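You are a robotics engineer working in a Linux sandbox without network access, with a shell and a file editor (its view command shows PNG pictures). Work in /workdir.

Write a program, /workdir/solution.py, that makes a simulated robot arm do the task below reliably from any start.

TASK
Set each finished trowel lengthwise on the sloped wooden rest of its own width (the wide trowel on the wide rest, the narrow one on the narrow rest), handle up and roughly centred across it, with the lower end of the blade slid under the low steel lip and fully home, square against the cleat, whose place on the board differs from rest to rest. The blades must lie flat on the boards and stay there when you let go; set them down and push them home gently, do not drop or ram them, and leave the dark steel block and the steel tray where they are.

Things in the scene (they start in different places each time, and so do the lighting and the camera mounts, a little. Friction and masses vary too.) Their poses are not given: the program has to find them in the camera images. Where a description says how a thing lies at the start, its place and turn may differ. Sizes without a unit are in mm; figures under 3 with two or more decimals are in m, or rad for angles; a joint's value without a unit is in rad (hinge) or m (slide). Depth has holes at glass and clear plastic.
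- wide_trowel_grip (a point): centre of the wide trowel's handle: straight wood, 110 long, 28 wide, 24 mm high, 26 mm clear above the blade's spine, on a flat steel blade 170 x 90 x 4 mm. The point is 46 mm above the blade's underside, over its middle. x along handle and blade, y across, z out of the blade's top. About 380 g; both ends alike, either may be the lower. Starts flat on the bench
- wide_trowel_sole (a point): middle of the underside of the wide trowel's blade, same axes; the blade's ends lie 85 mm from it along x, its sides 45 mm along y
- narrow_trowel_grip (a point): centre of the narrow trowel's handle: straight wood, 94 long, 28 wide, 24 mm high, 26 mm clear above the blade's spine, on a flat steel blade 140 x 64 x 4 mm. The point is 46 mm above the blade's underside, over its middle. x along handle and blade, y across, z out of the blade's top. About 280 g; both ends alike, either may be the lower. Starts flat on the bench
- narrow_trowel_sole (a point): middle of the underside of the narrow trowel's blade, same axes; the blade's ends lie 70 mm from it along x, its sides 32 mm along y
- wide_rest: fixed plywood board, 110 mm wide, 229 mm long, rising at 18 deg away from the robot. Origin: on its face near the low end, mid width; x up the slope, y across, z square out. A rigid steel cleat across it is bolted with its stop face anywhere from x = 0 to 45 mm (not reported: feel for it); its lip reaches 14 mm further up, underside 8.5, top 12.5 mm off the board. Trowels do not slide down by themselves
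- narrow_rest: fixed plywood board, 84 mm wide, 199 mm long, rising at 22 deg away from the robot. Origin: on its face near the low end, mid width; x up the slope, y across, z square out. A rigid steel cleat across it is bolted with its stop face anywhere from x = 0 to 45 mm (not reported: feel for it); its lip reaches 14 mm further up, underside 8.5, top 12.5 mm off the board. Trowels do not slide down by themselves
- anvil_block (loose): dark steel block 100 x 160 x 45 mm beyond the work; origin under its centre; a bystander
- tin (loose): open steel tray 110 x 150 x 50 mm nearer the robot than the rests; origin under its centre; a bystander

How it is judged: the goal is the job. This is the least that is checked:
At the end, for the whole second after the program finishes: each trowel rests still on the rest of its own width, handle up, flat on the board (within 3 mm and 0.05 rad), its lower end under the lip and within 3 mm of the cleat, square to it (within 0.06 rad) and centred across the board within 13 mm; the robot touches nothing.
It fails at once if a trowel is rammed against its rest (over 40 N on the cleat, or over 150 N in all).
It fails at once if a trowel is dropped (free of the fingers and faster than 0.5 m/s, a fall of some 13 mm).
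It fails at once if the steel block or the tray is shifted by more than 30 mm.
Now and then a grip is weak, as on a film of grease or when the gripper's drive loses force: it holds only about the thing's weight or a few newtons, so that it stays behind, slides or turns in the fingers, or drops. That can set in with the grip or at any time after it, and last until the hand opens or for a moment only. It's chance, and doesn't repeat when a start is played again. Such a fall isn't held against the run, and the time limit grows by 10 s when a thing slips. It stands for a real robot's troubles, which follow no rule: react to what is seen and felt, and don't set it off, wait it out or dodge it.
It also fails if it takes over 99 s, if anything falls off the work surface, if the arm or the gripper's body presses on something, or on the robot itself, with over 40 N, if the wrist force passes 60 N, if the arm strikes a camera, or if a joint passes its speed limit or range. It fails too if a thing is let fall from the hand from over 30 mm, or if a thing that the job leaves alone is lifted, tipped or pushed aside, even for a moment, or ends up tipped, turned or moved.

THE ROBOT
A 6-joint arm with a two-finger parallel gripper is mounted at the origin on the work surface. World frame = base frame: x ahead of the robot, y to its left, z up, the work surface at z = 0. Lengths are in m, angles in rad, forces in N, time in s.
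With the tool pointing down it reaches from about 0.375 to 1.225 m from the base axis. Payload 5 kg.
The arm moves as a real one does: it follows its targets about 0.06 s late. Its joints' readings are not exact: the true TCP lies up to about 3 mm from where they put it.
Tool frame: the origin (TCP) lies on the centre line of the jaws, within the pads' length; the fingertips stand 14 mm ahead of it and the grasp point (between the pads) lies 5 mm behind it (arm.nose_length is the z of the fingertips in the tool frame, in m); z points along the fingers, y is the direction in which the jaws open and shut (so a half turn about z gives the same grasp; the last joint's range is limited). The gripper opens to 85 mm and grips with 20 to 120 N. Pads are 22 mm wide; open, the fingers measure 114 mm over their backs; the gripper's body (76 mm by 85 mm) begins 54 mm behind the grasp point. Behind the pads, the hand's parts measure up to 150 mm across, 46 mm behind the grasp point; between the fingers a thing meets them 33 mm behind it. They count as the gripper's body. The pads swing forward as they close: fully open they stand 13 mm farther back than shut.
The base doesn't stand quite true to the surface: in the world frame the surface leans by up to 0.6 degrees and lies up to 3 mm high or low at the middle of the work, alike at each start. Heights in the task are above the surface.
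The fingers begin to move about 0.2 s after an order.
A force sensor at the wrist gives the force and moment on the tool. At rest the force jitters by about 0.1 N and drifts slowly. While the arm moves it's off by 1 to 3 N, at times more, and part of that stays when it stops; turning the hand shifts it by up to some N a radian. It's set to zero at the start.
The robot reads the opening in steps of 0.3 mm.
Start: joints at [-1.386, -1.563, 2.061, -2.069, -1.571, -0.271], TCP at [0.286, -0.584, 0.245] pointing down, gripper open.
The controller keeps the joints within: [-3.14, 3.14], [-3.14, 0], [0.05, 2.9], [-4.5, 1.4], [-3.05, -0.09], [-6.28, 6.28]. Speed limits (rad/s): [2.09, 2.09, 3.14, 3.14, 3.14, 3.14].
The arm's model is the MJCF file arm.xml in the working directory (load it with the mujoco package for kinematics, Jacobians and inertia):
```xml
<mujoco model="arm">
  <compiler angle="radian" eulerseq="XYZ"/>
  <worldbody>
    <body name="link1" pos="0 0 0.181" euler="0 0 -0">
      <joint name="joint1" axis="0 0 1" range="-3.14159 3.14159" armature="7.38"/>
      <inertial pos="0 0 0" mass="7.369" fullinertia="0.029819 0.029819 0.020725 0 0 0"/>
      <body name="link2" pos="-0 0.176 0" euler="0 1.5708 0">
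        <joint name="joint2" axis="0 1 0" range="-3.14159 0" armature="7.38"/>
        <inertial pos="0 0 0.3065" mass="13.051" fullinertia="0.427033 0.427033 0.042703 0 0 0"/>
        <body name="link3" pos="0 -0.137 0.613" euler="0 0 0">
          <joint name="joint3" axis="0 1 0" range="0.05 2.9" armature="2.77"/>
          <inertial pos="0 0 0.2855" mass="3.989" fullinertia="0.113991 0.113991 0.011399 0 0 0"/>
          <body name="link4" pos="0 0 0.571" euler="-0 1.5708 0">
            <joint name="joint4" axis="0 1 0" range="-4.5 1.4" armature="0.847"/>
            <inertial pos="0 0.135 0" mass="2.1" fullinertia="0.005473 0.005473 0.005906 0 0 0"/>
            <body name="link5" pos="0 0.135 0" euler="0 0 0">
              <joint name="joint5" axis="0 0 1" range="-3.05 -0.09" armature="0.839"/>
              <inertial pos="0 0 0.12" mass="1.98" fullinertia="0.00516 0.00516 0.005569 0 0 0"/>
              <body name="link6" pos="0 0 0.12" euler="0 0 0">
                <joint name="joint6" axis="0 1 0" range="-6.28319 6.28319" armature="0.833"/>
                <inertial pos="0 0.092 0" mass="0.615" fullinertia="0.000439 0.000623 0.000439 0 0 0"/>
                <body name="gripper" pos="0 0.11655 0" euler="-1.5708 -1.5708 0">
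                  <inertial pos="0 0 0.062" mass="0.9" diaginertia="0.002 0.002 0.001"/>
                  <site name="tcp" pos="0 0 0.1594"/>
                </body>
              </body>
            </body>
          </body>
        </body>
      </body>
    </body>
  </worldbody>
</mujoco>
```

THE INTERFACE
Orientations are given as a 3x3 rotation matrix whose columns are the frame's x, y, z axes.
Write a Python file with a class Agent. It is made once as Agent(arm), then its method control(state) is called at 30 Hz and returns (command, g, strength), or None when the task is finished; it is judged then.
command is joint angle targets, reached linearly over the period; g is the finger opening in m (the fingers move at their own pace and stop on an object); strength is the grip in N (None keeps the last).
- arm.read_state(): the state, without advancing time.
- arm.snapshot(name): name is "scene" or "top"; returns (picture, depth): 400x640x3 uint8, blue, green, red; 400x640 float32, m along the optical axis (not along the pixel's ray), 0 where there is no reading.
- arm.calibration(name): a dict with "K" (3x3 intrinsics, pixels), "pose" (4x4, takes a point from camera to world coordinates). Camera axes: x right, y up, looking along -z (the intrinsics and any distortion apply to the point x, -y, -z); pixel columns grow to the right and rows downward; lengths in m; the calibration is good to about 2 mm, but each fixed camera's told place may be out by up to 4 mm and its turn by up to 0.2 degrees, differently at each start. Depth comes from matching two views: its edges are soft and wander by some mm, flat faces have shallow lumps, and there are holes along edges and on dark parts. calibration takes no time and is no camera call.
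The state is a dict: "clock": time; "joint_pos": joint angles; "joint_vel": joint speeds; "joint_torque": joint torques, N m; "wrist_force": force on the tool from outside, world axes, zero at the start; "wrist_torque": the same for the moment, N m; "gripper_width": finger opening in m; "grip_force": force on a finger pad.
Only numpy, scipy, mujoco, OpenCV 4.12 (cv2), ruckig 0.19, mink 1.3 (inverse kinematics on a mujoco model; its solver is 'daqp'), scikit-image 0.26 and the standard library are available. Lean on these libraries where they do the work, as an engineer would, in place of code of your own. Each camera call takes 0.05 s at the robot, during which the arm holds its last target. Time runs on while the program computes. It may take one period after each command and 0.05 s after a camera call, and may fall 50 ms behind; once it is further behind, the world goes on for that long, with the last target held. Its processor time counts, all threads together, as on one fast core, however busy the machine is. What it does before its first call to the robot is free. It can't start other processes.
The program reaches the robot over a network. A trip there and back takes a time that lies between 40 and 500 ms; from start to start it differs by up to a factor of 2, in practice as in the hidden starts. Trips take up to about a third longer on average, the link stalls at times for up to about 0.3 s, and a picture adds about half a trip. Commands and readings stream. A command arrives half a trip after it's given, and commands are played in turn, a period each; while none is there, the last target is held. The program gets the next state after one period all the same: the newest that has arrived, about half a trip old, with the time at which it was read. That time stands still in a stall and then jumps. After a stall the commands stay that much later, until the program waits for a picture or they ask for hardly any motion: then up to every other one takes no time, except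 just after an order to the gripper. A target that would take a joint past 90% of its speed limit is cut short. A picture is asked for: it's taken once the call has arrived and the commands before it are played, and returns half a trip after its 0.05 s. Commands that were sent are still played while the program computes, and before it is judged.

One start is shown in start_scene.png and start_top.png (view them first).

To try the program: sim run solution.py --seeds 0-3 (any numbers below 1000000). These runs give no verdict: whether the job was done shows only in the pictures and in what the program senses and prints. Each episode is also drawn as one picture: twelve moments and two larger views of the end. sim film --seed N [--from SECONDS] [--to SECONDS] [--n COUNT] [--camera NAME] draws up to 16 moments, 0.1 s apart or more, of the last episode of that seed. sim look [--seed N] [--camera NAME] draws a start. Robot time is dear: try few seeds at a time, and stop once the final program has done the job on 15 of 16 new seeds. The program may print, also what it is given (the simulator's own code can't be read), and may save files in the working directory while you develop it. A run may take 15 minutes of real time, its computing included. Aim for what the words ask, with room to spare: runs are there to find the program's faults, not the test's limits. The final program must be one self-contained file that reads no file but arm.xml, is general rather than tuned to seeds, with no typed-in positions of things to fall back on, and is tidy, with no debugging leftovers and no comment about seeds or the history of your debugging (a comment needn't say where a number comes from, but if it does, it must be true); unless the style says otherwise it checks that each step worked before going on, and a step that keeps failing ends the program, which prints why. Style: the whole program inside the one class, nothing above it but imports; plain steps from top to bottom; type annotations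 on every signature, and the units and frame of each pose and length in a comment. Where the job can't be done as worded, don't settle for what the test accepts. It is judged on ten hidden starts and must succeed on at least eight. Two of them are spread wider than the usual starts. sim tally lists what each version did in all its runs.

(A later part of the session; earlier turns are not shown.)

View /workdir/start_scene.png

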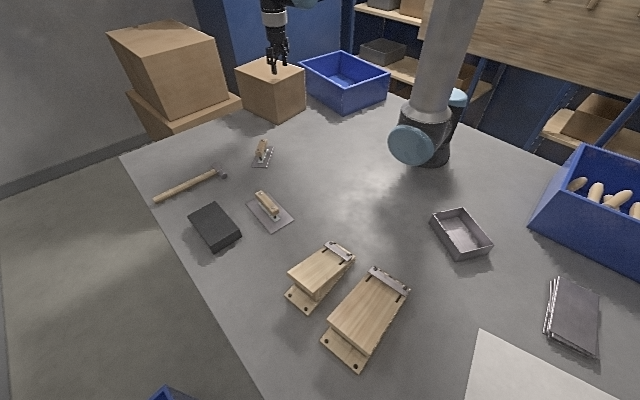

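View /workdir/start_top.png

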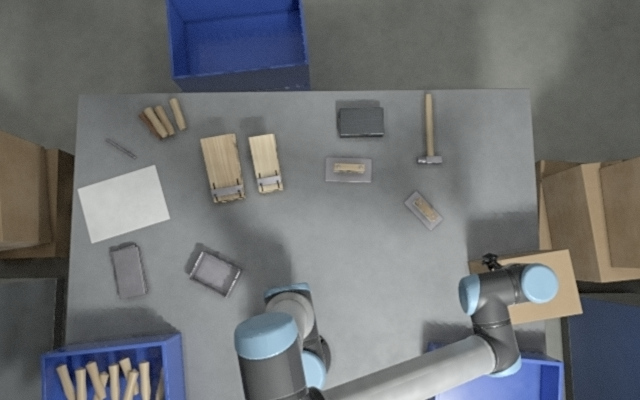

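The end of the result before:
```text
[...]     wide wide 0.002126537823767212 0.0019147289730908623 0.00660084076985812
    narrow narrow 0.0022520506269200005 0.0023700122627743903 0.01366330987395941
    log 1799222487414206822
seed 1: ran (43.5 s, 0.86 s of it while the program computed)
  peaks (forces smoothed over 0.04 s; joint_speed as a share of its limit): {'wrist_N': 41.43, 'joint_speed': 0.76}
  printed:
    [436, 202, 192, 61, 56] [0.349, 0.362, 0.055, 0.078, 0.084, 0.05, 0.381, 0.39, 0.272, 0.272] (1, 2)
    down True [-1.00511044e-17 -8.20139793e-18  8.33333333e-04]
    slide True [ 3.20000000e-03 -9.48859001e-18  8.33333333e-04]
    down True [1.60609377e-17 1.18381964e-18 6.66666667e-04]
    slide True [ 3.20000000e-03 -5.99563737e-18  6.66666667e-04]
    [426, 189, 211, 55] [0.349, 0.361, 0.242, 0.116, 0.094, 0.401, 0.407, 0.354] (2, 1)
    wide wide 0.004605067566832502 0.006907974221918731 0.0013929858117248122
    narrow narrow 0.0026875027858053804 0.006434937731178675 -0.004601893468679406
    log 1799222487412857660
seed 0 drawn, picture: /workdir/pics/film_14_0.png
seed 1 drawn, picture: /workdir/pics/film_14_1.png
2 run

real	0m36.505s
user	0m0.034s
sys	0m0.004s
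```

```bash
cd /workdir; cat > lg.py <<'E'
import pickle,sys,numpy as np
np.set_printoptions(linewidth=200,suppress=True,formatter={'float':lambda x:'%7.2f'%x})
d=pickle.load(open('data/r%s.pkl'%sys.argv[1],'rb'));t0,t1,k=float(sys.argv[2]),float(sys.argv[3]),int(sys.argv[4])
for l in d['log'][::k]:
    if t0<=l['clock']<=t1:
        R=min((p for p,_ in d['rests']),key=lambda p:abs(((l['tool'][:3,3]-p[:3,3])@p[:3,:3])[1]));M=R[:3,:3]
        print('%6.2f'%l['clock'],(l['tool'][:3,3]-R[:3,3])@M*1e3,'e',(l['target']-l['tool'])[:3,3]@M*1e3,'F',l['wrist_force']@M,'T',l['wrist_torque']@M,'w %.1f %.0f'%(l['gripper_width']*1e3,l['grip_force']),l['tag'])
E
python3 lg.py 1799222487412857660 0 22 4
```

View /workdir/pics/film_14_1.png

```text
  0.00 [-250.36 -533.93  343.99] e [   0.04    0.03   -0.02] F [   0.00    0.00    0.00] T [   0.01    0.01   -0.00] w 85.5 0 move
  1.28 [-250.36 -533.93  344.00] e [   4.35    3.19   -2.72] F [  -0.02    0.02   -0.01] T [  -0.00   -0.00    0.01] w 85.5 0 move
  1.42 [-250.14 -533.79  343.88] e [  20.47   15.02  -12.79] F [  -0.35   -0.38    0.16] T [  -0.05    0.07    0.01] w 85.5 0 move
  1.55 [-244.70 -529.90  340.51] e [  44.13   32.44  -27.58] F [  -1.17   -0.55    0.82] T [  -0.12    0.19    0.05] w 82.1 0 move
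  1.68 [-227.04 -517.01  329.49] e [  68.06   50.02  -42.51] F [  -1.62   -0.71    0.95] T [  -0.12    0.20    0.04] w 63.9 0 move
  1.82 [-196.52 -494.71  310.46] e [  85.28   62.70  -53.27] F [  -0.49    0.29    1.42] T [  -0.10    0.20    0.04] w 62.1 0 move
  1.95 [-153.81 -463.59  283.95] e [  90.50   66.68  -56.66] F [   0.62    0.31   -0.92] T [  -0.05    0.05    0.03] w 62.1 0 move
  2.08 [-105.99 -428.35  254.02] e [  86.80   63.76  -54.25] F [   1.10    0.95   -0.36] T [   0.00   -0.02   -0.01] w 62.1 0 move
  2.22 [ -58.15 -393.27  224.16] e [  71.25   52.33  -44.54] F [   0.65    0.42   -1.88] T [   0.03   -0.08   -0.01] w 62.1 0 move
  2.35 [ -15.22 -361.65  197.31] e [  47.85   35.02  -29.87] F [   0.95    1.39    0.25] T [   0.12   -0.20   -0.05] w 62.1 0 move
  2.48 [  15.73 -338.88  177.95] e [  23.86   17.34  -14.85] F [   1.01    0.83   -1.27] T [   0.10   -0.21   -0.06] w 62.1 0 move
  2.62 [  33.87 -325.57  166.63] e [   5.86    4.23   -4.05] F [   1.29    0.96    0.35] T [   0.09   -0.19   -0.04] w 62.1 0 move
  2.75 [  39.75 -321.28  162.92] e [  -3.40   -0.14   -8.77] F [  -0.23    0.19    0.20] T [   0.03   -0.08   -0.03] w 62.1 0 move
  2.88 [  39.76 -321.32  162.31] e [ -10.47   -0.27  -25.76] F [  -0.76    0.17    1.15] T [  -0.01    0.00   -0.00] w 62.1 0 move
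  3.02 [  36.42 -321.67  153.64] e [ -14.44   -0.09  -35.29] F [  -0.45   -0.18    0.99] T [  -0.03   -0.00   -0.01] w 62.1 0 move
  3.15 [  29.06 -321.65  135.83] e [ -14.38   -0.29  -35.68] F [  -0.32   -0.01    0.69] T [  -0.02   -0.00    0.00] w 62.1 0 move
  3.28 [  21.66 -321.78  117.52] e [ -14.29   -0.33  -35.57] F [  -0.49    0.21   -0.17] T [  -0.02   -0.00    0.01] w 62.1 0 move
  3.42 [  14.34 -321.96   99.31] e [ -14.29   -0.33  -35.56] F [   0.31   -0.08    0.70] T [  -0.02   -0.01    0.01] w 62.1 0 move
  3.55 [   7.07 -322.17   81.12] e [ -14.32   -0.30  -35.58] F [  -1.18    0.26   -0.13] T [  -0.01   -0.00    0.01] w 62.1 0 move
  3.68 [  -0.27 -322.31   62.90] e [ -13.60   -0.32  -33.85] F [  -1.40   -0.09   -0.39] T [  -0.01   -0.00   -0.00] w 62.1 0 move
  3.82 [  -7.58 -322.48   44.69] e [  -8.41   -0.20  -20.93] F [  -0.27   -0.16   -0.13] T [  -0.01   -0.01   -0.01] w 62.1 0 move
  3.95 [ -14.15 -322.50   28.70] e [  -1.86   -0.19   -4.98] F [  -2.26   -0.22   -1.54] T [  -0.03   -0.02   -0.01] w 62.1 0 settle
  4.08 [ -16.32 -322.46   23.49] e [   0.31   -0.23    0.23] F [  -0.90   -0.01    0.05] T [  -0.02    0.01   -0.00] w 62.1 0 settle
  4.22 [ -16.06 -322.66   23.65] e [   0.05   -0.02    0.07] F [  -0.77   -0.11    0.37] T [  -0.02   -0.00   -0.00] w 62.1 0 close
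  4.35 [ -16.01 -322.68   23.71] e [   0.01   -0.00    0.01] F [  -0.85    0.15    0.43] T [  -0.02   -0.01    0.00] w 62.1 0 close
  4.48 [ -16.01 -322.68   23.72] e [   0.00   -0.00   -0.00] F [  -0.80    0.04    0.32] T [  -0.03   -0.01   -0.01] w 62.1 0 close
  4.62 [ -16.00 -322.68   23.72] e [  -0.00   -0.00   -0.00] F [  -0.82   -0.02    0.15] T [  -0.03   -0.01   -0.00] w 45.1 0 close
  4.75 [ -15.80 -322.86   23.89] e [  -0.21    0.18   -0.17] F [   1.67   -1.62    0.30] T [  -0.35   -0.41    0.13] w 27.2 60 close
  4.88 [ -15.77 -322.89   23.88] e [  -0.24    0.20   -0.16] F [   0.42   -0.02    3.14] T [  -0.03   -0.03    0.01] w 27.2 61 close
  5.02 [ -15.77 -322.88   23.89] e [  -0.24    0.20   -0.17] F [   0.47    0.03    3.22] T [  -0.03   -0.02    0.01] w 27.2 61 close
  5.15 [ -15.77 -322.88   23.88] e [  -0.24    0.19   -0.16] F [   0.52   -0.01    3.32] T [  -0.02   -0.03    0.01] w 27.2 61 close
  5.28 [ -15.77 -322.88   23.88] e [  -0.23    0.20   -0.16] F [   0.43    0.05    3.19] T [  -0.03   -0.02    0.01] w 27.2 61 close
  5.42 [ -15.77 -322.88   23.88] e [  -0.24    0.20   -0.16] F [   0.55   -0.01    3.17] T [  -0.02   -0.02    0.01] w 27.2 61 close
  5.55 [ -15.76 -322.89   23.89] e [  -0.24    0.21   -0.16] F [   0.45   -0.01    3.28] T [  -0.03   -0.01   -0.01] w 27.2 61 close
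  5.68 [ -15.77 -322.88   23.89] e [   0.23    0.21    0.99] F [   0.48   -0.06    3.23] T [  -0.03   -0.03   -0.00] w 27.2 61 lift
  5.82 [ -15.77 -322.88   23.89] e [   5.10    0.33   13.12] F [   0.49   -0.07    3.09] T [  -0.04   -0.04    0.01] w 27.2 61 lift
  5.95 [ -15.67 -322.41   25.14] e [  14.26    0.08   34.92] F [  -2.90    0.20   -4.05] T [  -0.00   -0.03   -0.02] w 27.2 60 lift
  6.08 [ -10.93 -322.04   37.57] e [  19.22   -0.06   46.68] F [  -1.72   -0.58   -3.94] T [   0.00    0.00   -0.02] w 27.2 60 lift
  6.22 [  -1.35 -322.06   60.81] e [  19.35    0.20   47.63] F [  -1.63    0.79   -1.75] T [   0.01   -0.01   -0.01] w 27.2 60 lift
  6.35 [   8.52 -321.91   85.17] e [  19.19    0.28   47.45] F [  -2.65   -0.00   -2.96] T [  -0.00   -0.00   -0.01] w 27.2 60 lift
  6.48 [  18.23 -321.67  109.36] e [  18.10    0.25   44.75] F [  -2.33   -0.29   -3.29] T [   0.01   -0.01   -0.00] w 27.2 60 lift
  6.62 [  27.93 -321.44  133.52] e [  11.80    0.11   29.06] F [  -2.38    0.41   -3.15] T [   0.01   -0.00   -0.00] w 27.2 60 lift
  6.75 [  36.58 -321.43  154.60] e [   3.29    0.10    8.32] F [  -1.01   -0.13   -1.09] T [   0.00    0.01   -0.02] w 27.2 60 lift
  6.88 [  39.93 -321.41  162.79] e [  -0.06    0.08    0.14] F [  -1.53    0.03   -2.06] T [  -0.00   -0.01   -0.02] w 27.2 60 lift
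  7.02 [  39.72 -321.19  162.84] e [   0.15   -0.14    0.09] F [  -1.89   -0.04   -2.82] T [   0.00   -0.00   -0.01] w 27.2 60 lift
  7.15 [  39.63 -321.15  162.71] e [   0.23   -0.18    0.21] F [  -1.85   -0.08   -2.72] T [  -0.01   -0.01   -0.02] w 27.2 60 lift
  7.28 [  39.63 -321.15  162.70] e [   0.24   -0.18    0.22] F [  -1.80   -0.10   -2.81] T [  -0.01   -0.02   -0.00] w 27.2 60 lift
  7.42 [  39.63 -321.15  162.70] e [   0.24   -0.18    0.22] F [  -2.03   -0.13   -2.79] T [  -0.01   -0.01   -0.02] w 27.2 60 lift
  7.55 [  39.63 -321.15  162.70] e [   0.24   -0.18    0.22] F [  -1.87   -0.10   -2.76] T [   0.00   -0.00    0.00] w 27.2 60 lift
  7.68 [  39.63 -321.14  162.70] e [   0.24   -0.19    0.22] F [  -1.88   -0.15   -2.69] T [  -0.01   -0.01    0.00] w 27.2 60 lift
  7.82 [  39.63 -321.15  162.70] e [   0.91    2.71   -0.10] F [  -1.88   -0.11   -2.68] T [  -0.00   -0.02   -0.01] w 27.2 60 carry
  7.95 [  39.63 -321.12  162.69] e [   4.89   19.63   -2.01] F [  -1.86   -0.23   -2.74] T [  -0.02   -0.01    0.01] w 27.2 60 carry
  8.08 [  40.50 -317.67  162.30] e [  11.88   49.69   -5.40] F [  -2.37   -1.40   -2.19] T [  -0.24    0.04    0.10] w 27.2 60 carry
  8.22 [  44.61 -300.12  160.28] e [  19.51   82.20   -9.03] F [  -2.35   -1.03   -3.50] T [  -0.27    0.08    0.10] w 27.2 60 carry
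  8.35 [  52.74 -265.91  156.43] e [  25.92  109.96  -12.18] F [  -3.03   -1.27   -2.24] T [  -0.30    0.14    0.10] w 27.2 60 carry
  8.48 [  64.72 -215.20  150.71] e [  28.79  122.56  -13.61] F [  -2.33   -0.55   -3.97] T [  -0.28    0.21    0.10] w 27.2 60 carry
  8.62 [  79.22 -153.10  143.72] e [  29.14  123.78  -13.75] F [  -2.25    1.13   -4.13] T [  -0.12    0.31    0.04] w 27.2 60 carry
  8.75 [  94.06  -89.67  136.58] e [  29.14  123.61  -13.76] F [  -1.92   -0.31   -2.90] T [  -0.14    0.43    0.05] w 27.2 60 carry
  8.88 [ 108.88  -26.36  129.45] e [  27.80  117.77  -13.11] F [  -3.35   -0.98   -2.78] T [  -0.16    0.56    0.05] w 27.2 60 carry
  9.02 [ 123.72   36.71  122.37] e [  22.76   96.50  -10.75] F [  -3.85    0.13   -3.57] T [  -0.04    0.64    0.03] w 27.2 60 carry
  9.15 [ 149.67  -73.90  118.24] e [  16.94   64.64   -6.31] F [  -2.12    2.48   -2.12] T [   0.21    0.72    0.00] w 27.2 60 carry
  9.28 [ 160.06  -32.86  114.09] e [   8.83   32.50   -3.06] F [  -1.63    2.38   -2.80] T [   0.24    0.79   -0.00] w 27.2 60 carry
  9.42 [ 166.30   -8.43  111.65] e [   2.67    8.43   -1.01] F [  -2.72    2.96   -3.31] T [   0.27    0.82   -0.00] w 27.2 60 carry
  9.55 [ 168.45   -0.06  110.75] e [   0.53    0.06   -7.89] F [  -2.37    1.85   -2.88] T [   0.13    0.88    0.01] w 27.2 60 carry
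  9.68 [ 168.70    0.18  110.15] e [   0.28   -0.18  -20.12] F [  -2.77    0.53   -1.93] T [  -0.04    0.96   -0.00] w 27.2 60 carry
  9.82 [ 168.88    0.06  102.23] e [   0.10   -0.06  -25.05] F [  -1.95    0.50   -1.86] T [  -0.02    0.92    0.01] w 27.2 60 carry
  9.95 [ 168.67    0.05   89.27] e [   0.31   -0.05  -24.95] F [  -2.96    0.79   -3.07] T [  -0.02    0.94    0.00] w 27.2 60 carry
 10.08 [ 168.64    0.04   76.36] e [   0.34   -0.04  -22.16] F [  -2.02    0.60   -3.01] T [  -0.03    0.92   -0.00] w 27.2 60 carry
 10.22 [ 168.62    0.03   63.51] e [   0.35   -0.03  -10.51] F [  -2.27    0.19   -2.32] T [  -0.03    0.93   -0.00] w 27.2 60 carry
 10.35 [ 168.40    0.03   53.82] e [   0.57   -0.03   -0.82] F [  -2.62    0.55   -3.78] T [  -0.02    0.92    0.00] w 27.2 60 carry
 10.48 [ 168.50    0.04   52.58] e [   0.47   -0.04    0.42] F [  -2.60    0.73   -2.66] T [  -0.01    0.92   -0.00] w 27.2 60 carry
 10.62 [ 168.61    0.05   52.74] e [   0.37   -0.05    0.26] F [  -2.58    0.89   -2.78] T [  -0.02    0.94    0.00] w 27.2 60 carry
 10.75 [ 168.63    0.04   52.77] e [   0.35   -0.04    0.23] F [  -2.61    0.88   -2.77] T [  -0.01    0.93   -0.00] w 27.2 60 carry
 10.88 [ 168.63    0.04   52.78] e [   0.35   -0.04    0.22] F [  -2.56    0.71   -2.74] T [  -0.02    0.94   -0.00] w 27.2 60 carry
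 11.02 [ 168.62    0.04   52.77] e [   0.36   -0.04   -0.27] F [  -2.68    0.82   -2.72] T [  -0.02    0.94    0.00] w 27.2 60 down
 11.15 [ 168.63    0.03   52.77] e [   0.34   -0.03   -0.94] F [  -2.74    0.80   -2.82] T [  -0.01    0.93    0.01] w 27.2 60 down
 11.28 [ 168.63    0.04   52.26] e [   0.34   -0.04   -1.09] F [  -2.60    0.80   -2.73] T [  -0.03    0.92   -0.01] w 27.2 60 down
 11.42 [ 168.63    0.04   51.58] e [   0.35   -0.04   -1.08] F [  -2.68    0.79   -2.90] T [  -0.02    0.93    0.00] w 27.2 60 down
 11.55 [ 168.63    0.04   50.91] e [   0.35   -0.04   -1.08] F [  -2.62    0.68   -2.63] T [  -0.02    0.92    0.00] w 27.2 60 down
 11.68 [ 168.63    0.04   50.25] e [   0.35   -0.04   -1.08] F [  -2.85    0.54   -2.83] T [  -0.01    0.91   -0.00] w 27.2 60 down
 11.82 [ 168.63    0.04   49.58] e [   0.35   -0.04   -1.08] F [  -2.70    0.75   -2.82] T [  -0.02    0.93   -0.00] w 27.2 60 down
 11.95 [ 168.63    0.04   48.91] e [   0.35   -0.04   -1.08] F [  -2.71    0.60   -2.70] T [  -0.02    0.92    0.00] w 27.2 60 down
 12.08 [ 168.63    0.04   48.24] e [   0.35   -0.04   -1.07] F [  -2.69    0.59   -3.02] T [  -0.02    0.92   -0.00] w 27.2 60 down
 12.22 [ 168.63    0.04   47.58] e [   0.34   -0.04   -1.08] F [  -2.54    0.71   -2.71] T [  -0.02    0.92    0.00] w 27.2 60 down
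 12.35 [ 168.64    0.03   46.92] e [   0.34   -0.03   -1.08] F [  -2.61    0.58   -2.82] T [  -0.03    0.91   -0.01] w 27.2 60 down
 12.48 [ 168.63    0.04   46.25] e [   0.35   -0.04   -1.08] F [  -2.85    0.77   -2.55] T [  -0.02    0.92   -0.00] w 27.2 60 down
 12.62 [ 168.62    0.04   45.58] e [   0.36   -0.04   -1.08] F [  -2.58    0.77   -2.49] T [  -0.03    0.93    0.00] w 27.2 60 down
 12.75 [ 168.63    0.04   44.91] e [   0.35   -0.04   -1.08] F [  -2.89    0.67   -2.46] T [  -0.03    0.93    0.00] w 27.2 60 down
 12.88 [ 168.63    0.04   44.25] e [   0.35   -0.04   -1.08] F [  -2.66    0.75   -2.61] T [  -0.00    0.93   -0.02] w 27.2 60 down
 13.02 [ 168.63    0.04   43.58] e [   0.35   -0.04   -1.08] F [  -2.80    0.61   -2.60] T [  -0.03    0.92   -0.00] w 27.2 60 down
 13.15 [ 168.63    0.04   42.92] e [   0.35   -0.04   -1.08] F [  -2.80    0.87   -2.51] T [  -0.02    0.94    0.01] w 27.2 60 down
 13.28 [ 168.63    0.03   42.24] e [   0.35   -0.03   -1.08] F [  -2.62    0.92   -2.69] T [  -0.02    0.93    0.02] w 27.2 60 down
 13.42 [ 168.62    0.04   41.58] e [   0.35   -0.04   -1.08] F [  -2.82    0.71   -2.70] T [  -0.02    0.92    0.02] w 27.2 60 down
 13.55 [ 168.74    0.04   41.03] e [   0.24   -0.04   -0.86] F [  -5.38    2.03    7.14] T [  -0.04    1.54   -0.08] w 27.2 62 hold
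 13.68 [ 169.23   -0.01   40.89] e [  -0.25    0.01   -0.72] F [ -11.39    1.41   26.69] T [  -0.16    3.27   -0.05] w 27.2 64 hold
 13.82 [ 169.46   -0.03   40.88] e [  -0.48    0.03   -0.71] F [ -11.91    1.43   28.16] T [  -0.17    3.39   -0.05] w 27.2 65 hold
 13.95 [ 169.46   -0.02   40.88] e [  -0.48    0.02   -0.72] F [ -11.58    1.41   27.48] T [  -0.18    3.30   -0.05] w 27.2 65 hold
 14.08 [ 169.46   -0.03   40.88] e [  -0.48    0.03   -0.71] F [ -11.52    1.49   27.45] T [  -0.17    3.30   -0.05] w 27.2 65 hold
 14.22 [ 169.46   -0.03   40.89] e [  -0.49    0.03   -0.72] F [ -11.58    1.38   27.24] T [  -0.17    3.30   -0.06] w 27.2 65 hold
 14.35 [ 169.46   -0.03   40.89] e [  -0.49    0.03   -0.72] F [ -11.53    1.38   27.43] T [  -0.16    3.31   -0.05] w 27.2 65 hold
 14.48 [ 169.46   -0.03   40.88] e [  -0.48    0.03   -0.71] F [ -11.64    1.52   27.35] T [  -0.16    3.31   -0.05] w 27.2 65 hold
 14.62 [ 169.46   -0.03   40.88] e [  -0.48    0.03   -0.71] F [ -11.62    1.45   27.38] T [  -0.19    3.30   -0.06] w 27.2 65 open
 14.75 [ 169.46   -0.03   40.88] e [  -0.48    0.03   -0.71] F [ -11.54    1.31   27.35] T [  -0.17    3.31   -0.04] w 27.2 65 open
 14.88 [ 169.46   -0.03   40.88] e [  -0.48    0.03   -0.72] F [ -11.52    1.44   27.36] T [  -0.17    3.31   -0.06] w 27.2 65 open
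 15.02 [ 169.02    0.01   40.27] e [  -0.04   -0.01   -0.10] F [  -1.81    0.55    0.29] T [   0.00    0.66   -0.01] w 39.9 0 open
 15.15 [ 168.98   -0.00   40.18] e [  -0.01    0.00   -0.01] F [  -1.87    0.70    0.18] T [  -0.02    0.66    0.01] w 39.9 0 open
 15.28 [ 168.98   -0.00   40.17] e [  -0.00    0.00   -0.00] F [  -1.83    0.64    0.18] T [  -0.01    0.65    0.01] w 39.9 0 open
 15.42 [ 168.98    0.00   40.17] e [   0.00   -0.00    0.00] F [  -1.72    0.70    0.25] T [  -0.02    0.65   -0.02] w 39.9 0 open
 15.55 [ 168.98    0.00   40.16] e [   0.00   -0.00    0.00] F [  -1.76    0.69    0.24] T [  -0.02    0.65    0.01] w 39.9 0 open
 15.68 [ 168.98    0.00   40.17] e [  -0.00   -0.00   -0.00] F [  -1.77    0.81    0.26] T [  -0.02    0.64   -0.01] w 39.9 0 open
 15.82 [ 168.98    0.00   40.17] e [   0.00   -0.00   -0.00] F [  -1.71    0.70    0.21] T [  -0.02    0.65   -0.01] w 39.9 0 regrip
 15.95 [ 168.98   -0.00   40.17] e [  -0.00    0.00   -0.00] F [  -1.80    0.70    0.28] T [  -0.02    0.64    0.01] w 39.9 0 regrip
 16.08 [ 168.97    0.00   40.16] e [   0.01   -0.00    0.01] F [  -1.72    0.71    0.23] T [  -0.02    0.64   -0.00] w 39.9 0 regrip
 16.22 [ 169.08   -0.03   40.27] e [  -0.11    0.03   -0.10] F [  -2.40    2.00    3.91] T [   0.14    0.80   -0.02] w 27.7 30 regrip
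 16.35 [ 169.08   -0.02   40.27] e [  -0.10    0.02   -0.10] F [  -2.38    1.06    2.88] T [  -0.15    0.81    0.00] w 27.7 30 regrip
 16.48 [ 169.08   -0.02   40.27] e [  -0.10    0.02   -0.10] F [  -2.36    0.97    3.02] T [  -0.14    0.81   -0.01] w 27.7 30 regrip
 16.62 [ 169.07   -0.02   40.26] e [  -0.10    0.02   -0.10] F [  -2.28    1.19    2.94] T [  -0.16    0.79   -0.02] w 27.7 30 regrip
 16.75 [ 169.08   -0.02   40.26] e [  -0.10    0.02   -0.10] F [  -2.39    1.13    3.03] T [  -0.13    0.81   -0.02] w 27.7 30 regrip
 16.88 [ 169.09   -0.02   40.26] e [  -0.11    0.02   -0.10] F [  -2.37    0.97    2.82] T [  -0.15    0.80   -0.00] w 27.7 30 regrip
 17.02 [ 169.08   -0.02   40.27] e [  -1.17    0.02   -0.10] F [  -2.34    1.11    2.85] T [  -0.14    0.80   -0.03] w 27.7 30 slide
 17.15 [ 169.01   -0.04   40.28] e [  -2.17    0.04   -0.11] F [  -0.27    0.85    0.73] T [  -0.19    0.28    0.01] w 27.7 30 slide
 17.28 [ 168.68   -0.19   40.55] e [  -2.90    0.19   -0.38] F [   5.79   -0.28    0.42] T [  -0.40   -1.41   -0.09] w 27.7 30 slide
 17.42 [ 168.38   -0.24   40.93] e [  -2.60    0.24   -0.77] F [  10.44    0.62    1.30] T [  -0.16   -2.83   -0.13] w 27.7 30 hold2
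 17.55 [ 168.14   -0.28   41.30] e [  -2.36    0.28   -1.13] F [  14.08    1.31    1.77] T [   0.03   -3.90   -0.16] w 27.7 30 hold2
 17.68 [ 168.14   -0.27   41.33] e [  -2.36    0.27   -1.16] F [  13.63    1.36    1.55] T [   0.02   -3.81   -0.16] w 27.7 30 hold2
 17.82 [ 168.15   -0.27   41.33] e [  -2.37    0.27   -1.17] F [  13.68    1.31    1.50] T [   0.02   -3.83   -0.18] w 27.7 30 hold2
 17.95 [ 168.14   -0.28   41.32] e [  -2.36    0.28   -1.16] F [  13.78    1.39    1.61] T [   0.04   -3.82   -0.17] w 27.7 30 hold2
 18.08 [ 168.14   -0.27   41.32] e [  -2.36    0.27   -1.16] F [  13.86    1.25    1.57] T [   0.04   -3.81   -0.16] w 27.7 30 hold2
 18.22 [ 168.14   -0.27   41.32] e [  -2.37    0.27   -1.16] F [  13.85    1.38    1.65] T [   0.03   -3.81   -0.17] w 27.7 30 hold2
 18.35 [ 168.14   -0.27   41.33] e [  -2.36    0.27   -1.16] F [  13.88    1.28    1.54] T [   0.04   -3.81   -0.17] w 27.7 30 open2
 18.48 [ 168.15   -0.28   41.33] e [  -2.37    0.28   -1.16] F [  13.78    1.32    1.58] T [   0.04   -3.81   -0.17] w 27.7 30 open2
 18.62 [ 168.15   -0.27   41.33] e [  -2.37    0.27   -1.16] F [  13.92    1.42    1.46] T [   0.03   -3.80   -0.17] w 27.7 30 open2
 18.75 [ 166.67   -0.13   40.63] e [  -0.89    0.13   -0.46] F [  -2.33    0.74    0.36] T [   0.00    0.76   -0.00] w 34.7 0 open2
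 18.88 [ 165.80   -0.00   40.19] e [  -0.02    0.00   -0.02] F [  -1.71    0.72    0.19] T [  -0.02    0.65   -0.01] w 54.6 0 open2
 19.02 [ 165.77   -0.00   40.16] e [   0.00    0.00    0.00] F [  -1.70    0.71    0.05] T [  -0.01    0.66   -0.00] w 62.1 0 open2
 19.15 [ 165.78   -0.00   40.17] e [  -0.00    0.00   -0.00] F [  -1.69    0.67    0.06] T [  -0.02    0.64   -0.00] w 62.1 0 open2
 19.28 [ 165.77    0.00   40.16] e [   0.00   -0.00    0.00] F [  -1.77    0.77    0.15] T [  -0.01    0.64    0.00] w 62.1 0 open2
 19.42 [ 165.78   -0.00   40.17] e [   0.00    0.00    0.00] F [  -1.69    0.69    0.06] T [  -0.01    0.65   -0.01] w 62.1 0 open2
 19.55 [ 165.78    0.00   40.17] e [  -0.00   -0.00    0.36] F [  -1.66    0.80    0.10] T [  -0.02    0.65   -0.00] w 62.1 0 away
 19.68 [ 165.78   -0.00   40.17] e [   0.00    0.00    9.26] F [  -1.80    0.70    0.09] T [  -0.01    0.65   -0.01] w 62.1 0 away
 19.82 [ 165.68    0.00   40.75] e [   0.10   -0.00   31.50] F [  -1.42    0.57   -0.60] T [  -0.01    0.64   -0.00] w 62.1 0 away
 19.95 [ 165.41   -0.02   50.14] e [   0.37    0.02   47.94] F [  -1.78    0.83   -1.28] T [  -0.01    0.65    0.01] w 62.1 0 away
 20.08 [ 165.59   -0.02   73.12] e [   0.19    0.02   47.78] F [  -2.50    1.35    0.21] T [  -0.01    0.63   -0.00] w 62.1 0 away
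 20.22 [ 165.78   -0.00   99.20] e [  -0.00    0.00   30.61] F [  -1.99    1.81    0.73] T [  -0.02    0.66   -0.01] w 62.1 0 away
 20.35 [ 166.05    0.01  121.62] e [  -0.42   -0.30    8.58] F [  -1.60    0.54    1.21] T [  -0.02    0.66    0.00] w 62.1 0 away
 20.48 [ 166.16    0.01  130.24] e [  -4.15   -7.41    0.88] F [  -1.75    0.67    0.49] T [  -0.02    0.65    0.02] w 62.1 0 away
 20.62 [ 165.56   -0.54  130.39] e [ -13.76  -26.91    3.33] F [  -1.89    1.07   -0.13] T [   0.07    0.62    0.02] w 62.1 0 away
 20.75 [ 161.53   -8.20  131.21] e [ -26.64  -52.45    6.79] F [  -1.59    2.02   -0.43] T [   0.14    0.57   -0.01] w 62.1 0 away
 20.88 [ 151.03  -28.82  133.86] e [ -39.33  -77.37   10.04] F [  -2.70    0.54    0.52] T [   0.17    0.53   -0.01] w 62.1 0 away
 21.02 [ 133.83  -62.63  138.22] e [ -47.52  -93.43   12.12] F [  -0.86    2.32    0.50] T [   0.18    0.44   -0.02] w 62.1 0 away
 21.15 [ 100.00   58.41  144.31] e [ -45.30  -93.84   14.87] F [  -1.96    1.96   -0.90] T [   0.07    0.38   -0.03] w 62.1 0 away
 21.28 [  75.88    8.23  152.28] e [ -37.32  -77.10   12.18] F [  -1.44    0.94   -1.11] T [  -0.01    0.30   -0.01] w 62.1 0 away
 21.42 [  54.06  -37.12  159.48] e [ -25.24  -51.93    8.18] F [  -1.54    0.70    1.04] T [  -0.12    0.22    0.02] w 62.1 0 away
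 21.55 [  38.17  -70.06  164.68] e [ -12.81  -26.16    4.11] F [  -2.42    1.09    1.13] T [  -0.13    0.13    0.05] w 62.1 0 away
 21.68 [  28.70  -89.68  167.76] e [  -3.61   -6.84    0.73] F [  -0.75    0.40    0.92] T [  -0.16    0.09    0.06] w 62.1 0 away
 21.82 [  25.40  -96.42  168.81] e [  -3.70   -0.18   -8.74] F [  -1.06    1.30    0.74] T [  -0.07    0.03    0.04] w 62.1 0 away
 21.95 [  25.05  -96.66  168.27] e [ -10.42   -0.11  -25.80] F [  -0.83    1.93    1.04] T [  -0.00   -0.01    0.01] w 62.1 0 away
```

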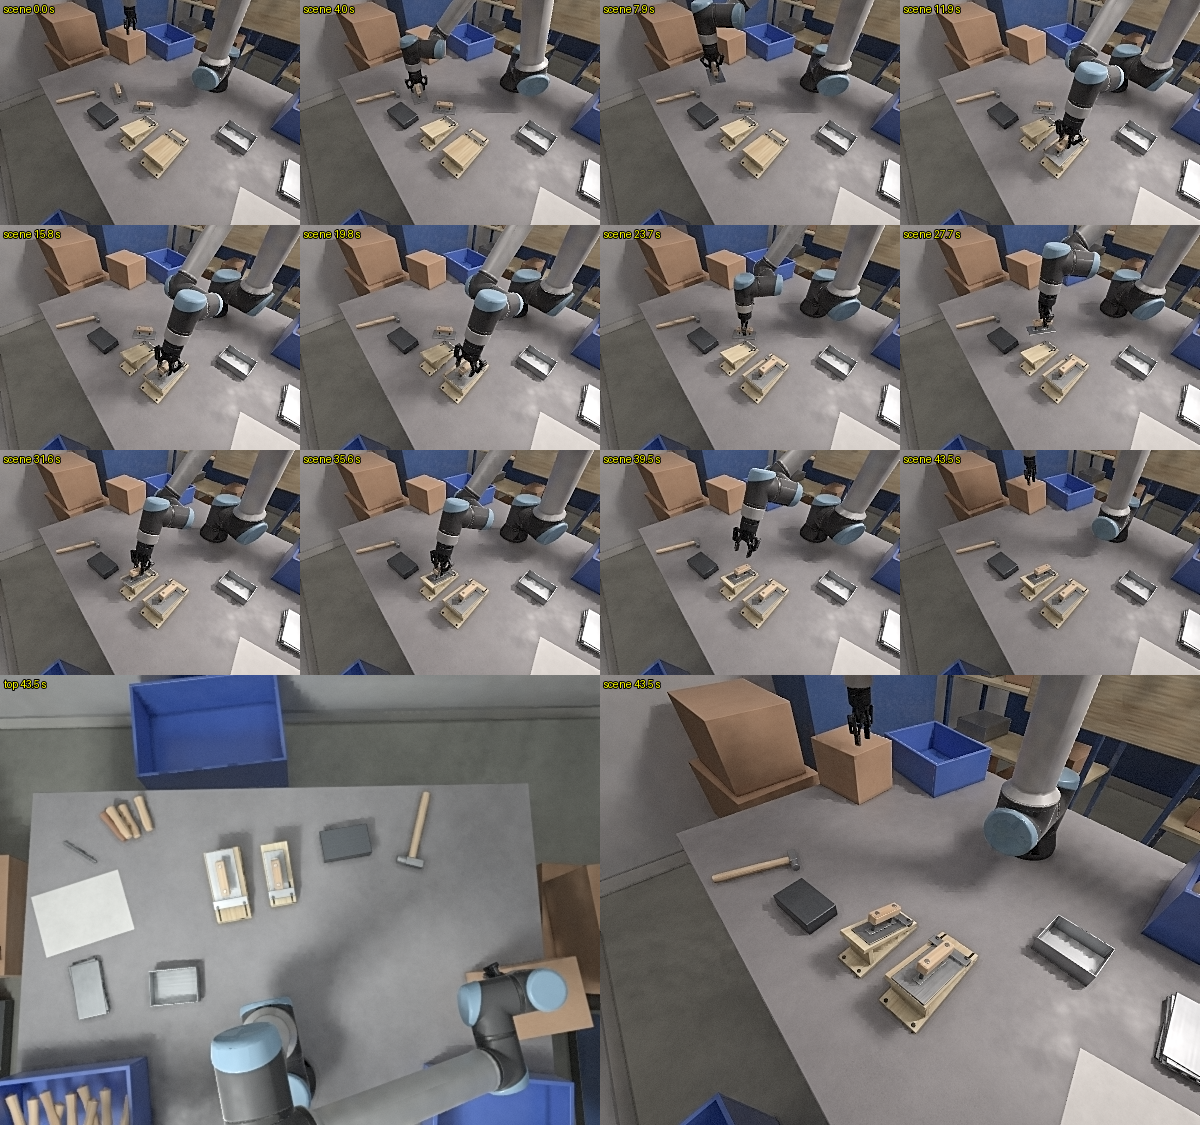

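```bash
cd /workdir; sim film --seed 1 --from 13 --to 21 --n 6 --camera scene; cat > sh.py <<'E'
import pickle,sys,numpy as np,cv2
d=pickle.load(open('data/r%s.pkl'%sys.argv[1],'rb'))
rows=[]
S=d['shots']
tops=[r for n,r in S if n=='top'];sc=[r for n,r in S if n=='scene']
idx=[int(i) for i in sys.argv[2:]] or [0,-1]
for i in idx:
    rows.append(np.hstack([cv2.resize(tops[i][0][110:260,170:450],(1120,600),interpolation=cv2.INTER_CUBIC),cv2.resize(sc[i][0][150:390,220:500],(700,600),interpolation=cv2.INTER_CUBIC)]))
cv2.imwrite('pics/sh.png',np.vstack(rows))
E
python3 sh.py 1799222487412857660
```

View /workdir/pics/sh.png

```text
picture: /workdir/pics/part_0_1.png
```

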